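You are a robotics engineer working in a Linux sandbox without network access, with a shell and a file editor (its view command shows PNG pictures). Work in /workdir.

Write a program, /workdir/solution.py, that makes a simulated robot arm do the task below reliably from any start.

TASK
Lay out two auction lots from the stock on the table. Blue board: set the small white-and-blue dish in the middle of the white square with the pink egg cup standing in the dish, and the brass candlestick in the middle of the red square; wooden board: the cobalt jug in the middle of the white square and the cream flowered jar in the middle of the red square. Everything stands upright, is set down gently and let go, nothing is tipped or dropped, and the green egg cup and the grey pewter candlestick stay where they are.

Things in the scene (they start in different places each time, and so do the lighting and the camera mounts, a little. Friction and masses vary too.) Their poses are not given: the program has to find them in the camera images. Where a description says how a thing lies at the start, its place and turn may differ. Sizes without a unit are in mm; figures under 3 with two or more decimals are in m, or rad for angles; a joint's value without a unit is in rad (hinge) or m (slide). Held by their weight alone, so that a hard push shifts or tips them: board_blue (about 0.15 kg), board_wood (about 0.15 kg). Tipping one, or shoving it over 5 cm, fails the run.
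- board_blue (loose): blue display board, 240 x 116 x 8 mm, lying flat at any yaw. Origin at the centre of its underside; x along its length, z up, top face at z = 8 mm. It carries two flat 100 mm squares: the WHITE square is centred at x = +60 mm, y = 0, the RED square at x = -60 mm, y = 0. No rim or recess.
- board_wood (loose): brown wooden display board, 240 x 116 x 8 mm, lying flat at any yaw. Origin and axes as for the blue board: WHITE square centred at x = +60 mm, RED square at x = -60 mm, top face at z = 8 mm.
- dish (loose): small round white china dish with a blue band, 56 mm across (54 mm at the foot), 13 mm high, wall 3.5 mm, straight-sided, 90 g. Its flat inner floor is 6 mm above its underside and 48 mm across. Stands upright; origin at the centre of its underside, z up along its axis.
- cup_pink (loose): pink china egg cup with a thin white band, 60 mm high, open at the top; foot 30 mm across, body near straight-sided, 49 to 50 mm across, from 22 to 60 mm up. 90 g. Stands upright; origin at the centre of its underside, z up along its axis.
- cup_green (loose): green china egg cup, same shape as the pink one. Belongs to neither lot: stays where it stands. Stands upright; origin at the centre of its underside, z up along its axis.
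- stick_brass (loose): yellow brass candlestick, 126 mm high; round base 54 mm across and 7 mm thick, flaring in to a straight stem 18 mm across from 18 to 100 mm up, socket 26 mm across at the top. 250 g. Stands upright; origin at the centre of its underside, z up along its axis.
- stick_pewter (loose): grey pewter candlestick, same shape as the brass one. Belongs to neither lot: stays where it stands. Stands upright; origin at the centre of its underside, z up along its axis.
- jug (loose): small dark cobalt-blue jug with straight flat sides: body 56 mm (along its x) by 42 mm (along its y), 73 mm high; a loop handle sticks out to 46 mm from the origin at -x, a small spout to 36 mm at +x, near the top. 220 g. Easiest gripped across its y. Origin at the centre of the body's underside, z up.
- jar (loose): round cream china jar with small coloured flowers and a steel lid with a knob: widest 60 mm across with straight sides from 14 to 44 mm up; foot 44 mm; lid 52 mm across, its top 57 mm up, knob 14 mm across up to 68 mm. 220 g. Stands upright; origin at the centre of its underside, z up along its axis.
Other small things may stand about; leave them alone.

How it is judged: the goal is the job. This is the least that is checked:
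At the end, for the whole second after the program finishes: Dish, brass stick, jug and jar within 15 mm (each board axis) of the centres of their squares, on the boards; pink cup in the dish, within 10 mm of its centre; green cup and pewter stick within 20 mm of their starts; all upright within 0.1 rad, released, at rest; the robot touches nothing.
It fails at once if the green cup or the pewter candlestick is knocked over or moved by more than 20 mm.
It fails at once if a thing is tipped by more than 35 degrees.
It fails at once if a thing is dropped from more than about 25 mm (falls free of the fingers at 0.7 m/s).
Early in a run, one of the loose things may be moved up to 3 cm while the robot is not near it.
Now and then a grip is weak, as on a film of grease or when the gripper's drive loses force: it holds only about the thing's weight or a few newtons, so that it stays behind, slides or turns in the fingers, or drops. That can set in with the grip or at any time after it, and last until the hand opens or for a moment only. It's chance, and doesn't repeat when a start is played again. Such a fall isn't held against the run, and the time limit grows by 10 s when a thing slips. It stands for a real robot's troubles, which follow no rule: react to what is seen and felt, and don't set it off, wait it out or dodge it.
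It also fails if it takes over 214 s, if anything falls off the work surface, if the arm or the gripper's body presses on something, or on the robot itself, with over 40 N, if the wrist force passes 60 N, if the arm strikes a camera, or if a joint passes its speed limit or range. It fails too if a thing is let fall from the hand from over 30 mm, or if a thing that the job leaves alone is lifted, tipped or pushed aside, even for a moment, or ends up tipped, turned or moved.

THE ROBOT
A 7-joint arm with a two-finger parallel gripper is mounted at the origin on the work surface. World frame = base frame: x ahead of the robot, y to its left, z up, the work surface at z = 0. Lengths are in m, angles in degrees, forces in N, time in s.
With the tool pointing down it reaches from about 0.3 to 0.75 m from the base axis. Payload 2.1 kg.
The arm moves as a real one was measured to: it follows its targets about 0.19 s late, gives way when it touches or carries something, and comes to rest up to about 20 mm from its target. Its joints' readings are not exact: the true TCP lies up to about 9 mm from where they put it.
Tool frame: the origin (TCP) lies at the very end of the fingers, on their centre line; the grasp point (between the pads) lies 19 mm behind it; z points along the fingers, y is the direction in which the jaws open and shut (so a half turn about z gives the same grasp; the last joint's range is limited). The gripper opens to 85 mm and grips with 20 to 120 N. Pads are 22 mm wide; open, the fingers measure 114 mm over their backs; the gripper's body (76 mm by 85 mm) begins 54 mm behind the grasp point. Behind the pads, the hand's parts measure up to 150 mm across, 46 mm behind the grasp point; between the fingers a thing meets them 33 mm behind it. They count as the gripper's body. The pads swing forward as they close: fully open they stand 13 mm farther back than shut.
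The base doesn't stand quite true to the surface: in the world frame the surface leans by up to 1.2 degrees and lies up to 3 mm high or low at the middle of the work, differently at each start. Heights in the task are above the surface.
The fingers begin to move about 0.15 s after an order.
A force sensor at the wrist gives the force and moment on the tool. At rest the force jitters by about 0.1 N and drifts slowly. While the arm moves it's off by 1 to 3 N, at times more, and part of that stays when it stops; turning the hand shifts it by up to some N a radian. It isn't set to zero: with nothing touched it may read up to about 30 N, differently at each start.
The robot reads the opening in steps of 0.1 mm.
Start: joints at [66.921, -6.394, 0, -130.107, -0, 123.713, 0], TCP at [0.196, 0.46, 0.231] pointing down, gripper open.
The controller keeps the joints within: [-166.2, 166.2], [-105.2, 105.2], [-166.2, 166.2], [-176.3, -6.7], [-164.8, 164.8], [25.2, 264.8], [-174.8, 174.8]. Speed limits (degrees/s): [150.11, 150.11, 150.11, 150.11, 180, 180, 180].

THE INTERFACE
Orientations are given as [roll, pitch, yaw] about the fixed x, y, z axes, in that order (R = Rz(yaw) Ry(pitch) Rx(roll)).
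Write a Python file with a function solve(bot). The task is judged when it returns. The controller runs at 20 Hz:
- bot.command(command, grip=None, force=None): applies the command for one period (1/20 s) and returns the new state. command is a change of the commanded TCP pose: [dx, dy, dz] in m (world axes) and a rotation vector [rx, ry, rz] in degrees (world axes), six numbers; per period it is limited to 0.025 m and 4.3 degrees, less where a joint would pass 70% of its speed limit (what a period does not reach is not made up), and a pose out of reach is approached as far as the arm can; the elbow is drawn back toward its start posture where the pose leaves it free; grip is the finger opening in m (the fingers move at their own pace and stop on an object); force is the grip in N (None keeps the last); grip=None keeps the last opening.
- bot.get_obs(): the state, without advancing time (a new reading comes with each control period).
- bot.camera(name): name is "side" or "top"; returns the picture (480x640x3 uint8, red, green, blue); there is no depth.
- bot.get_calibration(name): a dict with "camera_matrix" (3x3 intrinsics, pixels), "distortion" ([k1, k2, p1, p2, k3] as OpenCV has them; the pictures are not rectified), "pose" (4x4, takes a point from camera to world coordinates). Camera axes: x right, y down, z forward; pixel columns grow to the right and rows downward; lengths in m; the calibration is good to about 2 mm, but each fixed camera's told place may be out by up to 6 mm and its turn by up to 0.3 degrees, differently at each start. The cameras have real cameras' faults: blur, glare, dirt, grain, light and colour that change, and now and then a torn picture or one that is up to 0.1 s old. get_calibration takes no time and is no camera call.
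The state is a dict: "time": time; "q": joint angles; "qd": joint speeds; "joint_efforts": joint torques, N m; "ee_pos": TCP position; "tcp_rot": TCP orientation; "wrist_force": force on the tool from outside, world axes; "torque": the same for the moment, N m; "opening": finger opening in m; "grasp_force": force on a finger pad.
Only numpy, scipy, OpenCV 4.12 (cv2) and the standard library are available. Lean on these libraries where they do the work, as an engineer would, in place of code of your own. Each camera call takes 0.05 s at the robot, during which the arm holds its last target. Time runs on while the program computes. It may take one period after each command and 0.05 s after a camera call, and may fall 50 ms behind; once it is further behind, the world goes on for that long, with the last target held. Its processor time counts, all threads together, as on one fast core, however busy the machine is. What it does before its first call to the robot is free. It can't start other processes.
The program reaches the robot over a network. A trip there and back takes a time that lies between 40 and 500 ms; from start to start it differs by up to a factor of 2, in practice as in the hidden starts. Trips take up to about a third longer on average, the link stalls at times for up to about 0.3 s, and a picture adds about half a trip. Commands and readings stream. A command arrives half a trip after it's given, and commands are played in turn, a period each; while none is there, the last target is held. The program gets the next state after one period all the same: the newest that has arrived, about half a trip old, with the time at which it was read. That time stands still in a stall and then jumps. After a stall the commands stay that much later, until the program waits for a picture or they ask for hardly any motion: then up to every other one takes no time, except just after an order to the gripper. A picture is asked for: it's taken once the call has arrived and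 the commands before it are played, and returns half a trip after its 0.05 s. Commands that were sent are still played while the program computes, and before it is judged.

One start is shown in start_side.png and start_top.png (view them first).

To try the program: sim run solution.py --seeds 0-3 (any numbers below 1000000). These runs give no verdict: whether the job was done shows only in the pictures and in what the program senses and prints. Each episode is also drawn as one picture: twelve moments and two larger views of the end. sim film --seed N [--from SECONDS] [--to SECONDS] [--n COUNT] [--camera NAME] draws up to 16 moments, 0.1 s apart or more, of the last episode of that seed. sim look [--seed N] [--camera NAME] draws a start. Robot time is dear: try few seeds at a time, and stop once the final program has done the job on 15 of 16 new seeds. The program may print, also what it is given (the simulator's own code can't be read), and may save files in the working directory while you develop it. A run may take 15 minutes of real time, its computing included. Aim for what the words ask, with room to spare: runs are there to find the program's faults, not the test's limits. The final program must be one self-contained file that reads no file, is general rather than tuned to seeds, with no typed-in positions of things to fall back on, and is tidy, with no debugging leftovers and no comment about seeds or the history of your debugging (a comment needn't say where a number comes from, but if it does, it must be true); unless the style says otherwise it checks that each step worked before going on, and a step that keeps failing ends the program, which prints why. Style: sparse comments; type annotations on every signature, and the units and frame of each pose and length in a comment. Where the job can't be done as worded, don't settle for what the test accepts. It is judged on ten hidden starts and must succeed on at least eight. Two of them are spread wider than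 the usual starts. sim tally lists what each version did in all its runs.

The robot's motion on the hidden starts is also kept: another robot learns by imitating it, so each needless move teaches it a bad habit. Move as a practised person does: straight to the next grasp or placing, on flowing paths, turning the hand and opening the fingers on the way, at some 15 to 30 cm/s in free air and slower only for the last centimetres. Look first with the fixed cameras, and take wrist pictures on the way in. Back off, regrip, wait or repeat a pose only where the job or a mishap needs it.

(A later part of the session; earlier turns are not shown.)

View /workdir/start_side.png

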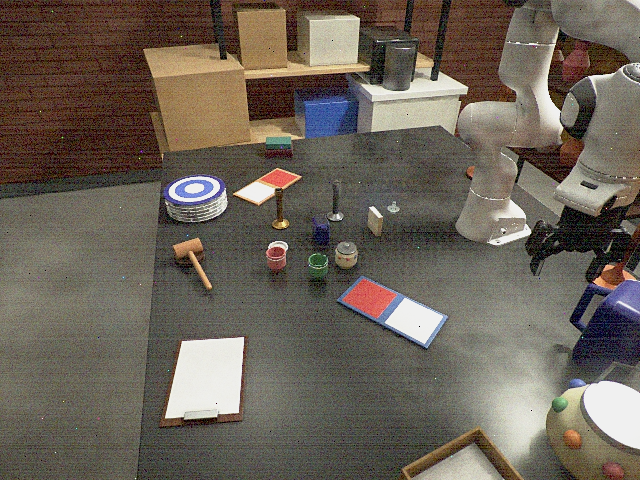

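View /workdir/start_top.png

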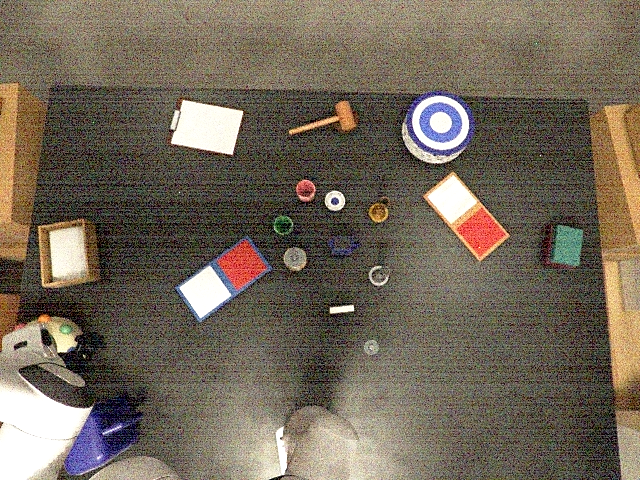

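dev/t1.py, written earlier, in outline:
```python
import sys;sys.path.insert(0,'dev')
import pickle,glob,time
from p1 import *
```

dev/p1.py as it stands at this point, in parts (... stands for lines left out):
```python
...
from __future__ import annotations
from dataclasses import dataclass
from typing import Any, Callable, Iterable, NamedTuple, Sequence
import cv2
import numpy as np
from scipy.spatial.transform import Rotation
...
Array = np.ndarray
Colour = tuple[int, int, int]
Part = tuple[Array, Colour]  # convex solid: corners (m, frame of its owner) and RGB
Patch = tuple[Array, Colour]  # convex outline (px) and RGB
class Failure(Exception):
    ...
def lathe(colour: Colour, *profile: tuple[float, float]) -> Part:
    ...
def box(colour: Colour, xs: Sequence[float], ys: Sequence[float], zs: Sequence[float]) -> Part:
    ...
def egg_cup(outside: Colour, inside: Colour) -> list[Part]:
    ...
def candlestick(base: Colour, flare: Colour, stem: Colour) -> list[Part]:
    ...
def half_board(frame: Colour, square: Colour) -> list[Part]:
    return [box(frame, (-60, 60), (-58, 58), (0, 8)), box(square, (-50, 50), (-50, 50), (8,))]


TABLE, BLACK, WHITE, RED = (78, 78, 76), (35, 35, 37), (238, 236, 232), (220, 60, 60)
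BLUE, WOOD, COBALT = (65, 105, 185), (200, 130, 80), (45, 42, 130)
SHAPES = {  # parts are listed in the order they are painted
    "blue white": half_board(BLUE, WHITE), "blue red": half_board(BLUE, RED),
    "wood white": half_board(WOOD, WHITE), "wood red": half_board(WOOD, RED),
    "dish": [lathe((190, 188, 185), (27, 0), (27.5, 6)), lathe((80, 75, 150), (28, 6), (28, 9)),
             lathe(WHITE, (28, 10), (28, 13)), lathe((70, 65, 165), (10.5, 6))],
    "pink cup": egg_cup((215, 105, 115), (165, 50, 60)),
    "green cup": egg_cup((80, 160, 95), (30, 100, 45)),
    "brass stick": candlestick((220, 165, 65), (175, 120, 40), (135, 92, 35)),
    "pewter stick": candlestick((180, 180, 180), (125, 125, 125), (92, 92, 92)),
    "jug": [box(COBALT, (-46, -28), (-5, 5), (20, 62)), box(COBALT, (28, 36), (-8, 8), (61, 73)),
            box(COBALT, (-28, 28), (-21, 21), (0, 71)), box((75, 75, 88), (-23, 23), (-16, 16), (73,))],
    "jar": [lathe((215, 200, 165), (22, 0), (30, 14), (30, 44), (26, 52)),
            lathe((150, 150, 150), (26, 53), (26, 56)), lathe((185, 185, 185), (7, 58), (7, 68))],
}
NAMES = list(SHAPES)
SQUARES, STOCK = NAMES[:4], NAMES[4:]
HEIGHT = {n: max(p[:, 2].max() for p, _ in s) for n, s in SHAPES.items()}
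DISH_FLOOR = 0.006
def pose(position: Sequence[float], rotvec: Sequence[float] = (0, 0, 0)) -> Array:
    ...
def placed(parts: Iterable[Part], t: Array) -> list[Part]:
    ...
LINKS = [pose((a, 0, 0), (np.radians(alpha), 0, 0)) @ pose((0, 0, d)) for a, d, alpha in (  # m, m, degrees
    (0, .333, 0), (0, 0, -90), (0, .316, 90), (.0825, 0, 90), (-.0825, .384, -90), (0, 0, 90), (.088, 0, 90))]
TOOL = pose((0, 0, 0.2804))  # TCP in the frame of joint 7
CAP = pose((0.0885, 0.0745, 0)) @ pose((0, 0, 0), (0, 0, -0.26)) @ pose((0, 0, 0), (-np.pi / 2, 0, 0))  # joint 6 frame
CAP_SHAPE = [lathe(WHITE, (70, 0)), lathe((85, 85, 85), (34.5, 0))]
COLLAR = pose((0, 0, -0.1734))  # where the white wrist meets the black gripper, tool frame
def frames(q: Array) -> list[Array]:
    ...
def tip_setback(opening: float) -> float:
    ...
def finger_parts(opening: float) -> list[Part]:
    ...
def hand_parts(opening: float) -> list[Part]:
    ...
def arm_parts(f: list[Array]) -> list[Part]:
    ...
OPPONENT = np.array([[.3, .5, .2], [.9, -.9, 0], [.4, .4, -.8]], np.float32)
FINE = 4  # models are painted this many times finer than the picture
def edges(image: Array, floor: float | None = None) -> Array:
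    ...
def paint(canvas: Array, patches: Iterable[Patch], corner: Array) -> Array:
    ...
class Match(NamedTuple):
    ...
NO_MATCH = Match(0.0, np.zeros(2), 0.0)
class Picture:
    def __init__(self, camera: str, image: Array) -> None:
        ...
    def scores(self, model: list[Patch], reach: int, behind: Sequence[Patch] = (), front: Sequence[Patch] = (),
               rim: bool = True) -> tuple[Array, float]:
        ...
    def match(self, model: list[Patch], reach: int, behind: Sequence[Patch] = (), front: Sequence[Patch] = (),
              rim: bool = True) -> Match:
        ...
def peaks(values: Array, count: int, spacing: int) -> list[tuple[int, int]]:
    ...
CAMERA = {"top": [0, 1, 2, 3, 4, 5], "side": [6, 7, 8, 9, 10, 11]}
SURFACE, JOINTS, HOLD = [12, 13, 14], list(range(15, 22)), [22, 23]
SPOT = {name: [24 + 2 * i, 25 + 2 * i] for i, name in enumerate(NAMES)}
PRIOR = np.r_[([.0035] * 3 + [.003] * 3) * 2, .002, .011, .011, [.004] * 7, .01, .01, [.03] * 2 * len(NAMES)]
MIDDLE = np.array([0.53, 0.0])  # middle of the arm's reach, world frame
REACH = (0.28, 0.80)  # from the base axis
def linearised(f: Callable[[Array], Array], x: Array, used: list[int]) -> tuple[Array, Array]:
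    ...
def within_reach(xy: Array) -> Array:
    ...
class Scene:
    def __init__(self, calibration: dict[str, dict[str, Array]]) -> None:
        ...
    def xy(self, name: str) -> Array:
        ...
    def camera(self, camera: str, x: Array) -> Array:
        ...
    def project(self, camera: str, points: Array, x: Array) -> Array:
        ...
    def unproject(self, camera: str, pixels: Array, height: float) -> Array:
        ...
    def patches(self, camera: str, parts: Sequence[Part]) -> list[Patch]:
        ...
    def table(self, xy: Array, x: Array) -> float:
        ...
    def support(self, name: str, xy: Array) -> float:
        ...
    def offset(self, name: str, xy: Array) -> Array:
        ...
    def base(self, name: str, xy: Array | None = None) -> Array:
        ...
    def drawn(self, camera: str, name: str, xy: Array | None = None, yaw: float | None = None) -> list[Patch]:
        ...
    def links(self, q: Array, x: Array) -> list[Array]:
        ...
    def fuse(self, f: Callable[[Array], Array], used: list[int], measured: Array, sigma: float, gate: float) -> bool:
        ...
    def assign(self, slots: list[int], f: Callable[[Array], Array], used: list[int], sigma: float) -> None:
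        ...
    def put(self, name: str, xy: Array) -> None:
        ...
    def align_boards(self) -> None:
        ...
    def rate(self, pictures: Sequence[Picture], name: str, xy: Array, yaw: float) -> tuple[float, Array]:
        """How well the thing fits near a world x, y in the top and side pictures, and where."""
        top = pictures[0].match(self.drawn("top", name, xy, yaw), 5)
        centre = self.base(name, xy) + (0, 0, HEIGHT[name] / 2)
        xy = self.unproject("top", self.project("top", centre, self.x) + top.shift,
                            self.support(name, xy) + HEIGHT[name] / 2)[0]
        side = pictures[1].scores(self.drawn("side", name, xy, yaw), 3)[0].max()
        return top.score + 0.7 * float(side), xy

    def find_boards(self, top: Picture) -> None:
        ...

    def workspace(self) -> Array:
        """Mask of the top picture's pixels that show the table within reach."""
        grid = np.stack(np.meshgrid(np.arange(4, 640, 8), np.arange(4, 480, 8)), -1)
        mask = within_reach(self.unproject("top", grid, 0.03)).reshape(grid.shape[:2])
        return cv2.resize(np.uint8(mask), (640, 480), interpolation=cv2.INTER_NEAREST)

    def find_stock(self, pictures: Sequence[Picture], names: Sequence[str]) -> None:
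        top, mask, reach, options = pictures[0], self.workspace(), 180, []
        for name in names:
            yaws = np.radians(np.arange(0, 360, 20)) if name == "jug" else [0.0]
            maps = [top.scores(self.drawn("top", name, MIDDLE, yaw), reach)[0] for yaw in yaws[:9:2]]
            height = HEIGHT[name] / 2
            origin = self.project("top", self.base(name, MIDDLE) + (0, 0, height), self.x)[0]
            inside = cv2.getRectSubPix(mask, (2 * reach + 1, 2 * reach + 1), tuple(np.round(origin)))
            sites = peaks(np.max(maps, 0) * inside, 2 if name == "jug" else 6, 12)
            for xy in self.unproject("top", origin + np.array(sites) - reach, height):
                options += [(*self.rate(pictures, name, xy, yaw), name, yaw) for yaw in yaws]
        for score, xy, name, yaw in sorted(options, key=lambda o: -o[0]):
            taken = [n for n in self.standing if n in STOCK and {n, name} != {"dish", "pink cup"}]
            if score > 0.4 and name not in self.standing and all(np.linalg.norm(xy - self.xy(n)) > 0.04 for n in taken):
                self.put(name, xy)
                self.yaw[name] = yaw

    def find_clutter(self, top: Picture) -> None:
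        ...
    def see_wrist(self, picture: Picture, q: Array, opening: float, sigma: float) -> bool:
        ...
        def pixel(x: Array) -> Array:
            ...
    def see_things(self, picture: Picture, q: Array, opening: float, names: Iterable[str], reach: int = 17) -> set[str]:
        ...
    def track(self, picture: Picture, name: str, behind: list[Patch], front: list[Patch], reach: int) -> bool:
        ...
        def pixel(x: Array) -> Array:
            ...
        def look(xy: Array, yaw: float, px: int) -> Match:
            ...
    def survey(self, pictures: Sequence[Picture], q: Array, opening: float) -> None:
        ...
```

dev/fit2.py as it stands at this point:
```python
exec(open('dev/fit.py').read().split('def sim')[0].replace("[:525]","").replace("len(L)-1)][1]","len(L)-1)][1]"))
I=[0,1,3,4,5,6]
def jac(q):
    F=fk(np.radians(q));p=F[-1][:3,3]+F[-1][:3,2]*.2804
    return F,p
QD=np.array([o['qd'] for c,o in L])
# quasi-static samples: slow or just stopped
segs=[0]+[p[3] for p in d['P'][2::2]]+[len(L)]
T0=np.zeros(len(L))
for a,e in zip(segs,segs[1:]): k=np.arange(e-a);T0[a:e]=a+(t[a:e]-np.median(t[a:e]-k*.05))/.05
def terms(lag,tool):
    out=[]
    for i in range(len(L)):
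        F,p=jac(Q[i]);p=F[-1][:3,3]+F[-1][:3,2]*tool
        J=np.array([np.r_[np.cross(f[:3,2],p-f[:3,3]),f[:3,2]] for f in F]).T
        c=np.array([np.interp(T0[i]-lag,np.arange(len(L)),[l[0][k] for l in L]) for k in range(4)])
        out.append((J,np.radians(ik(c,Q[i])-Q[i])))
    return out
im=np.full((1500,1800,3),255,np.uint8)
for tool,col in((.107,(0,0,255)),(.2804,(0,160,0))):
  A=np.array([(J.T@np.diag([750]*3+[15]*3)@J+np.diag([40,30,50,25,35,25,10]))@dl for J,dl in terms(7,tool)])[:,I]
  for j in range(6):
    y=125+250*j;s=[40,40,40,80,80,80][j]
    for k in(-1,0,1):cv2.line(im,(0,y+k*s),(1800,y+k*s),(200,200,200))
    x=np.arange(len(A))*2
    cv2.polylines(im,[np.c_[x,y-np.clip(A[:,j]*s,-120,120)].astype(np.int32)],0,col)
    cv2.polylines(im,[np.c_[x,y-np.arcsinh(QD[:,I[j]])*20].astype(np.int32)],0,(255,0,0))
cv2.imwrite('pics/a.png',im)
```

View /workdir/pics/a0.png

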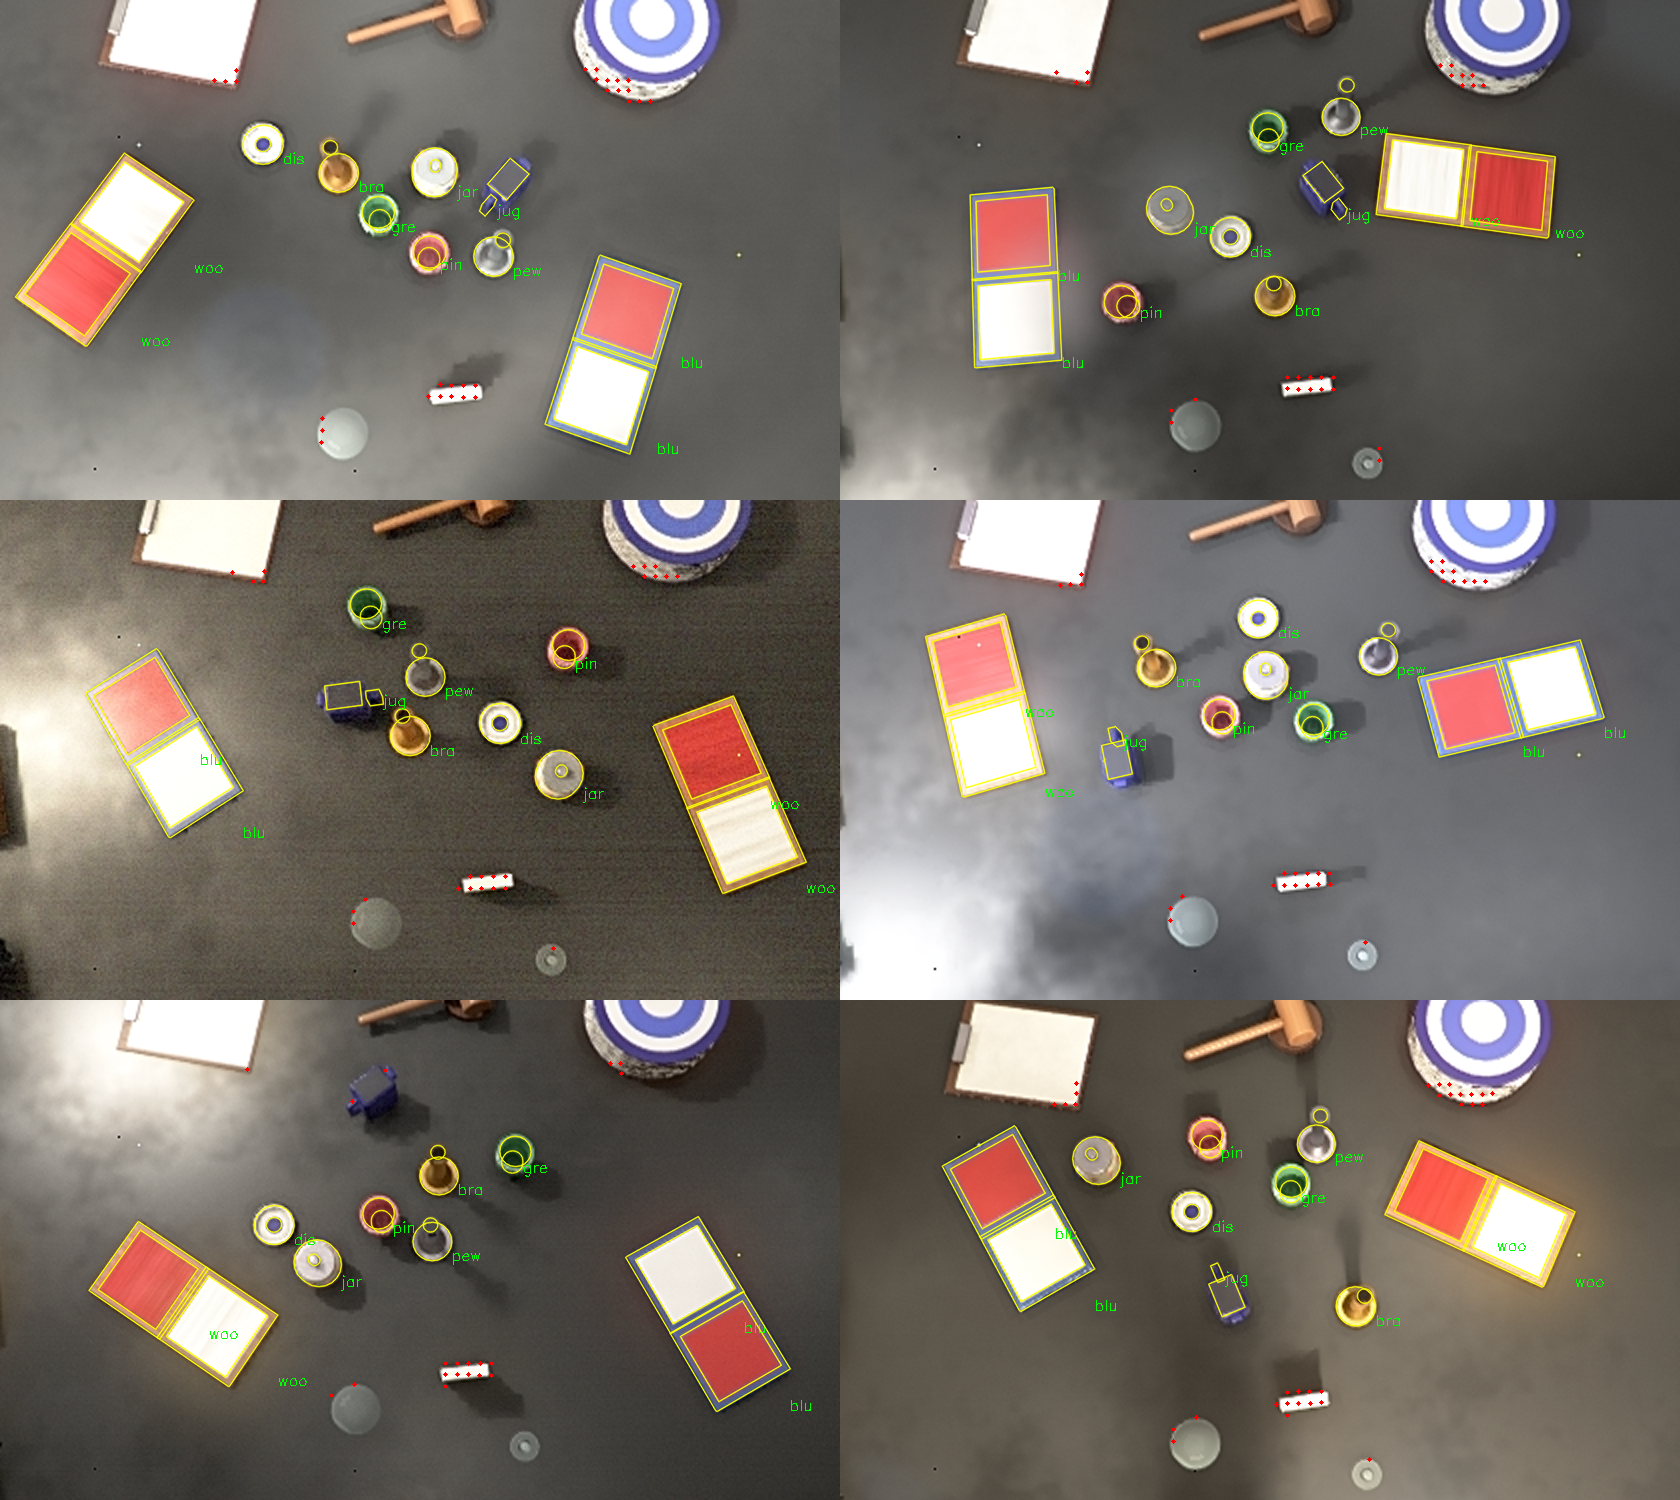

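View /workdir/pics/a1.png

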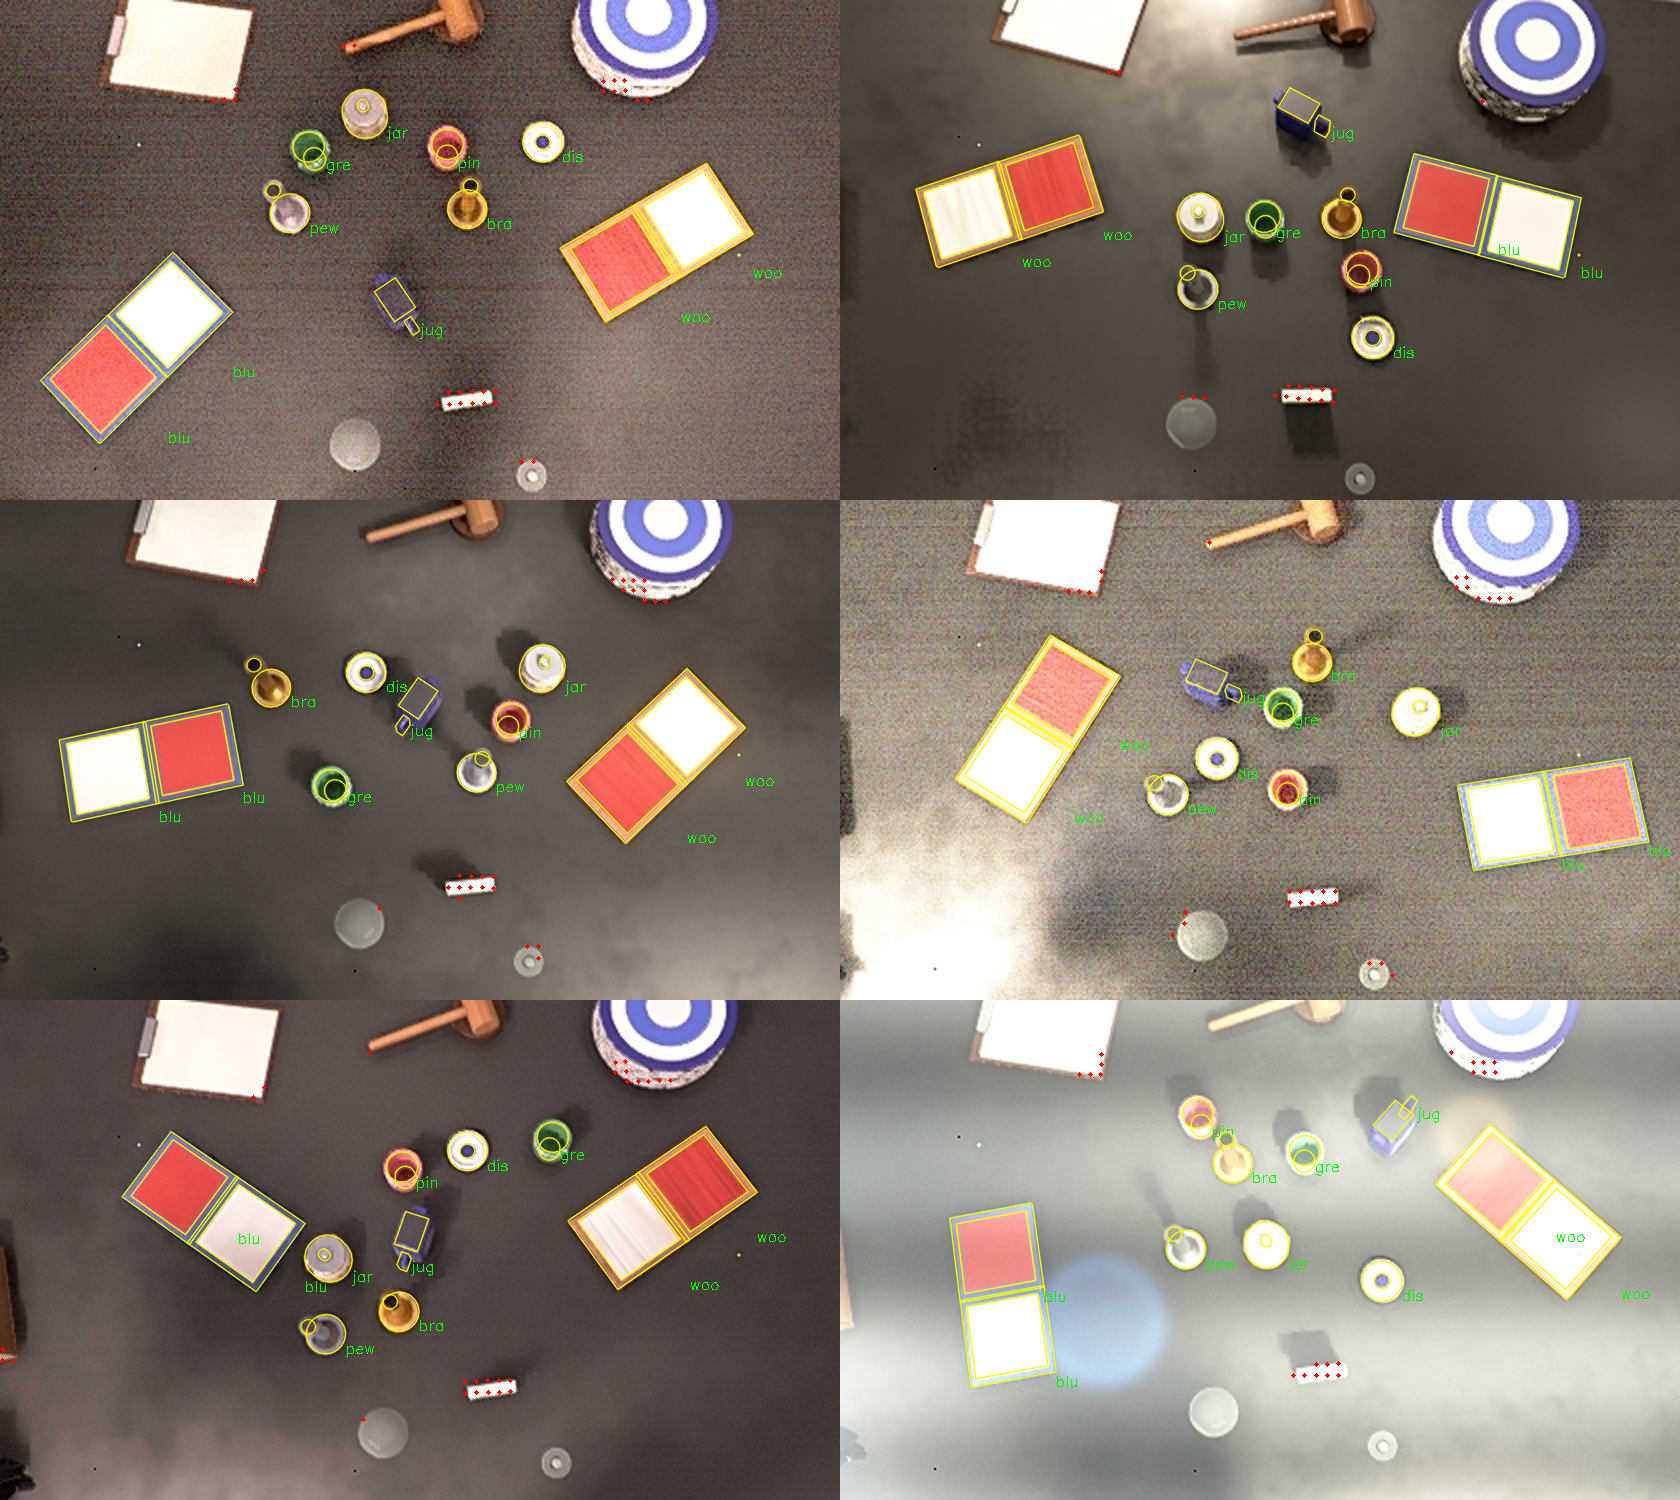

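```bash
cd /workdir; python3 - <<'E'
s=open('dev/p1.py').read()
a=s.index("    def find_stock");b=s.index("        for score, xy, name, yaw in sorted")
s=s[:a]+'''    def sites(self, pictures: Sequence[Picture], name: str) -> Array:
        """World x, y of the likeliest places: by colour for the dark jug, by outline for the rest."""
        height = HEIGHT[name] / 2
        if name == "jug":
            grid = np.mgrid[0.2:0.8:0.005, -0.7:0.7:0.005].transpose(1, 2, 0)
            points, votes = np.dstack([grid, np.full(grid.shape[:2], height)]), []
            for picture in pictures:
                blue = cv2.transform(np.float32(picture.image), np.array([[-0.2, -0.8, 1]]))
                blob = cv2.blur(blue, (17, 17)) - cv2.blur(blue, (51, 51))
                pixels = np.float32(self.project(picture.camera, points, self.x)).reshape(grid.shape)
                votes.append(np.sqrt(np.maximum(cv2.remap(blob, pixels, None, cv2.INTER_LINEAR), 0) + 2))
            return np.array([grid[v, u] for u, v in peaks(np.prod(votes, 0) * within_reach(grid), 3, 10)])
        reach = 170
        scores = pictures[0].scores(self.drawn("top", name, MIDDLE), reach)[0]
        origin = self.project("top", self.base(name, MIDDLE) + (0, 0, height), self.x)[0]
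        inside = cv2.getRectSubPix(self.workspace(), scores.shape, tuple(np.round(origin)))
        return self.unproject("top", origin + np.array(peaks(scores * inside, 6, 12)) - reach, height)

    def find_stock(self, pictures: Sequence[Picture], names: Sequence[str]) -> None:
        options = [(*self.rate(pictures, name, xy, yaw), name, yaw) for name in names for xy in self.sites(pictures, name)
                   for yaw in (np.radians(np.arange(0, 360, 20)) if name == "jug" else [0.0])]
'''+s[b:]
s=s.replace("top = pictures[0].match(self.drawn(\"top\", name, xy, yaw), 5)","top = pictures[0].match(self.drawn(\"top\", name, xy, yaw), 7)")
open('dev/p1.py','w').write(s)
E
cat > dev/t2.py <<'E'
import sys;sys.path.insert(0,'dev')
from t1 import *
import p1
S=[]
for f in sorted(glob.glob('data/cap*')):
    d=pickle.load(open(f,'rb'))
    sc=Scene(d['cal']);pics=[Picture(n,np.uint8(np.mean(d[n][:3],0))) for n in('top','side')]
    sc.survey(pics,np.radians(d['obs']['q']),.085);S.append((sc,pics));print(set(NAMES)-set(sc.standing),end=' ')
def jug(p):
    hw,h0,h1,sw,s0,s1,c,tx,ty,r,g,b,tr,tb,bh=p
    C=(int(r),int(g),int(b))
    body=np.vstack([box(C,(-28,28),(c-21,21-c),(0,bh))[0],box(C,(c-28,28-c),(-21,21),(0,bh))[0]])
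    return [box(C,(-46,-28),(-hw,hw),(h0,h1)),box(C,(28,36),(-sw,sw),(s0,s1)),(body,C),box((int(tr),int(tr),int(tb)),(-tx,tx),(-ty,ty),(73,))]
def ev(p):
    SHAPES['jug']=jug(p)
    return np.array([[max(pc.match(sc.drawn(pc.camera,'jug',None,sc.yaw['jug']+t),3).score for t in(-.06,0,.06)) for pc in pics] for sc,pics in S])
p=np.array([5,20,62,8,61,73,2,23,16,45,42,130,75,88,71.]);st=np.array([1,4,3,2,3,2,2,1.5,1.5,0,0,0,0,0,2]);best=ev(p).mean();print(best)
for it in range(3):
  for i in np.nonzero(st)[0]:
    for s in(1,-1):
        q=p.copy();q[i]+=s*st[i];v=ev(q).mean()
        if v>best: best,p=v,q;break
  print(best,p)
np.set_printoptions(precision=2);print(ev(p).T)
out=[]
for sc,pics in S[:8]:
  for pc in pics:
    c=sc.project(pc.camera,sc.base('jug')+(0,0,.036),sc.x)[0].astype(int);sc.standing=[];sc.clutter=[]
    out.append(overlay(sc,pc.image,pc.camera,(c[0]-24,c[1]-24,48,48),8,sc.drawn(pc.camera,'jug')))
cv2.imwrite('pics/a.png',np.vstack([np.hstack(out[i:i+4]) for i in range(0,16,4)]))
E
python3 dev/t2.py
```

View /workdir/pics/a.png

```text
set() set() set() set() set() set() set() set() set() set() set() set() 0.5998129472136497
0.6661169019838175 [  4.   24.   59.    8.   58.   71.    4.   23.   17.5  45.   42.  130.   75.   88.   69. ]
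0.7088613783319792 [  4.  24.  56.   8.  58.  69.   6.  23.  19.  45.  42. 130.  75.  88.  67.]
0.7251338958740234 [  5.   24.   53.    8.   55.   67.    8.   24.5  19.   45.   42.  130.   75.   88.   65. ]
[[0.81 0.73 0.55 0.84 0.69 0.81 0.48 0.75 0.7  0.63 0.54 0.72]
 [0.62 0.91 0.89 0.89 0.91 0.52 0.8  0.85 0.62 0.87 0.59 0.67]]
```

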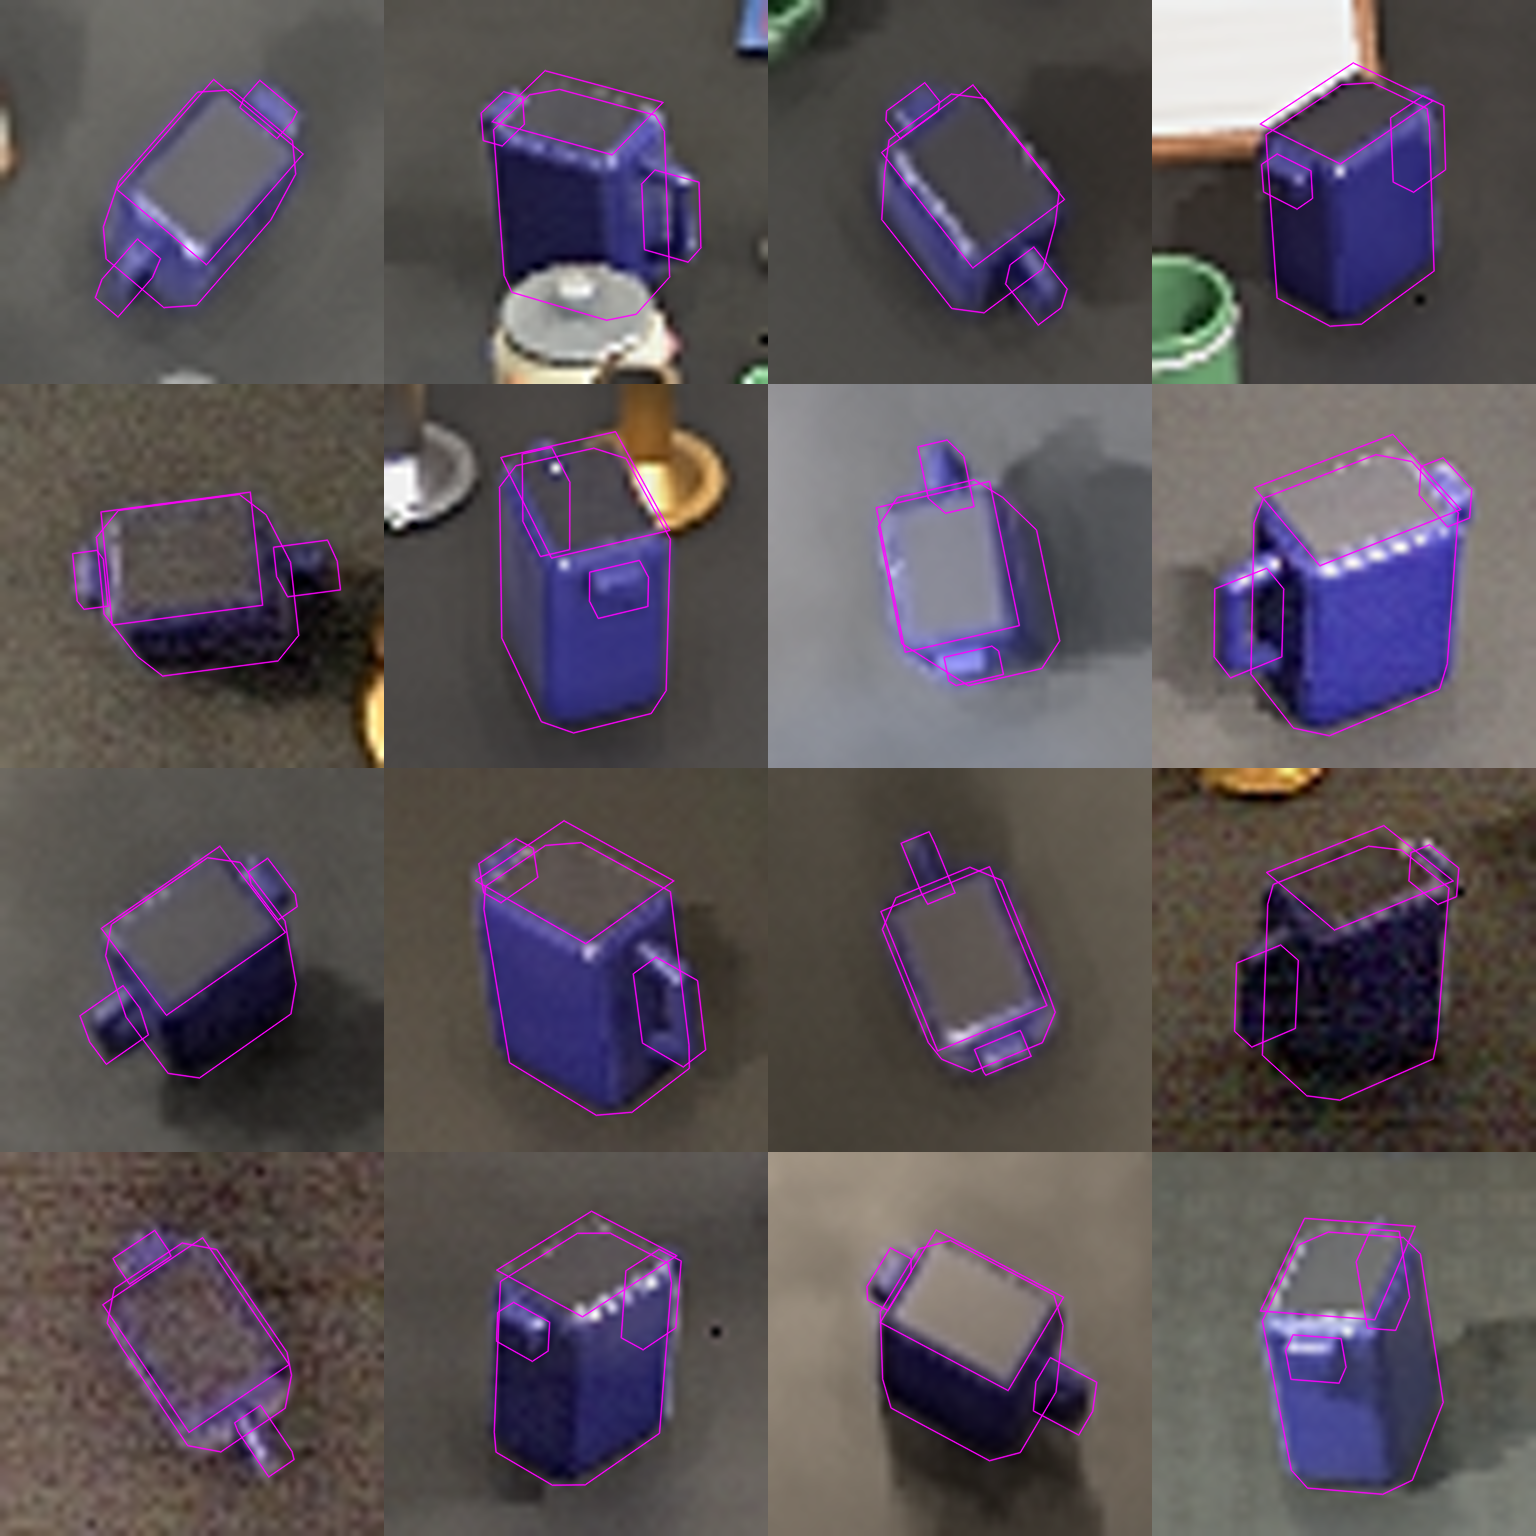

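```bash
cd /workdir; python3 - <<'E'
s=open('dev/p1.py').read()
a=s.index('    "jug": [box');b=s.index('    "jar": [')
s=s[:a]+'''    "jug": [box(COBALT, (-46, -28), (-5, 5), (23, 55)), box(COBALT, (28, 36), (-8, 8), (57, 68)),
            box(COBALT, (-28, 28), (-15, 15), (1, 67)), box(COBALT, (-22, 22), (-21, 21), (1, 67)),
            box((75, 75, 88), (-24, 24), (-18.5, 18.5), (73,))],
'''+s[b:]
open('dev/p1.py','w').write(s)
E
cat > dev/t3.py <<'E'
import sys;sys.path.insert(0,'dev')
from t1 import *
import p1
d=pickle.load(open(sorted(glob.glob('data/mot*'))[-1],'rb'))
P=[(Picture(n,im),np.radians(o['q']),o['opening']) for n,im,o,_ in d['P'][:22]]
sc=Scene(d['cal']);sc.survey([P[0][0],P[1][0]],P[0][1],.085)
print(np.linalg.inv(frames(P[4][1])[5])@frames(P[4][1])[7]@[0,0,-.35,1]*1000)
def cap(p): return pose((p[0]/1000,p[1]/1000,0))@pose((0,0,0),(0,0,p[2]))@pose((0,0,0),(-np.pi/2,0,0)),[lathe(WHITE,(70,0)),(lathe(BLACK,(1,0))[0]*[p[3],p[4],1],(85,85,85))]
def ev(p):
    T,S=cap(p);return [pc.match(sc.patches('top',placed(S,sc.links(q,sc.x)[5]@T)),14,rim=False) for pc,q,w in P[2::2]]
p=np.array([88.5,74.5,-.26,34.5,34.5]);st=[0,0,.08,.7,.7];best=0
for it in range(8):
  for i in np.nonzero(st)[0]:
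    for s in(1,-1):
        q=p.copy();q[i]+=s*st[i];v=np.mean([m.score for m in ev(q)])
        if v>best: best,p=v,q;break
np.set_printoptions(precision=2);print(best,p)
for m in ev(p):print(m)
out=[];out2=[]
for pc,q,w in P:
    f=sc.links(q,sc.x);sc.standing=[];sc.clutter=[]
    if pc.camera=='side':
        pa=sc.patches('side',placed(hand_parts(w),f[7]));fr=sc.patches('side',arm_parts(f));m=pc.match(pa,10,front=fr);print(m)
        c=sc.project('side',(f[7]@[0,0,-.12,1])[:3],sc.x)[0].astype(int);c[0]=min(c[0],590)
        out.append(overlay(sc,pc.image,'side',(c[0]-48,c[1]-60,96,120),5,[(a+m.shift,b) for a,b in pa+fr[-2:]]))
    out2.append(overlay(sc,pc.image,pc.camera,(0,0,640,480),1,sc.patches(pc.camera,arm_parts(f))))
cv2.imwrite('pics/a.png',np.vstack([np.hstack(out[0:4]),np.hstack(out[4:8]),np.hstack(out2[2:5]),np.hstack(out2[9:12])]))
E
python3 dev/t3.py
```

View /workdir/pics/a.png

```text
[  88.    69.6   -0.  1000. ]
0.7387991368770599 [88.5  74.5  -0.26 34.5  33.1 ]
Match(score=0.6117967963218689, shift=array([1.91, 1.39]), visible=1.0)
Match(score=0.7497932314872742, shift=array([0.04, 1.43]), visible=1.0)
Match(score=0.7371184229850769, shift=array([0.18, 1.48]), visible=1.0)
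Match(score=0.723320722579956, shift=array([0.23, 1.51]), visible=1.0)
Match(score=0.7356355786323547, shift=array([-1.5 ,  0.89]), visible=1.0)
Match(score=0.7460778951644897, shift=array([-1.07,  0.97]), visible=1.0)
Match(score=0.7530995607376099, shift=array([-1.3 ,  0.91]), visible=1.0)
Match(score=0.8442566990852356, shift=array([0.79, 1.79]), visible=1.0)
Match(score=0.721007764339447, shift=array([1.39, 0.72]), visible=1.0)
Match(score=0.7658846974372864, shift=array([1.15, 0.51]), visible=1.0)
Match(score=0.36799609661102295, shift=array([ 1.59, -0.34]), visible=0.4560832008948803)
Match(score=0.7591623067855835, shift=array([2.14, 1.01]), visible=0.5091058047504518)
Match(score=0.5209978818893433, shift=array([0.42, 0.2 ]), visible=0.5334461506663347)
Match(score=0.36461034417152405, shift=array([0.21, 1.77]), visible=0.5268116881772962)
Match(score=0.5961243510246277, shift=array([0.3 , 0.43]), visible=0.5307340174481308)
Match(score=0.5745845437049866, shift=array([-0.73,  0.37]), visible=0.5771407589652134)
Match(score=0.5206881165504456, shift=array([-0.43,  0.14]), visible=0.49575857019639585)
Match(score=0.5321159958839417, shift=array([-0.55,  0.47]), visible=0.504097224877767)
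Match(score=0.49964839220046997, shift=array([-0.07,  1.29]), visible=0.674338877720653)
Match(score=0.7077606320381165, shift=array([1.76, 0.1 ]), visible=0.5331531947358347)
Match(score=0.752824604511261, shift=array([ 1.3 , -0.07]), visible=0.5141815112038994)
```

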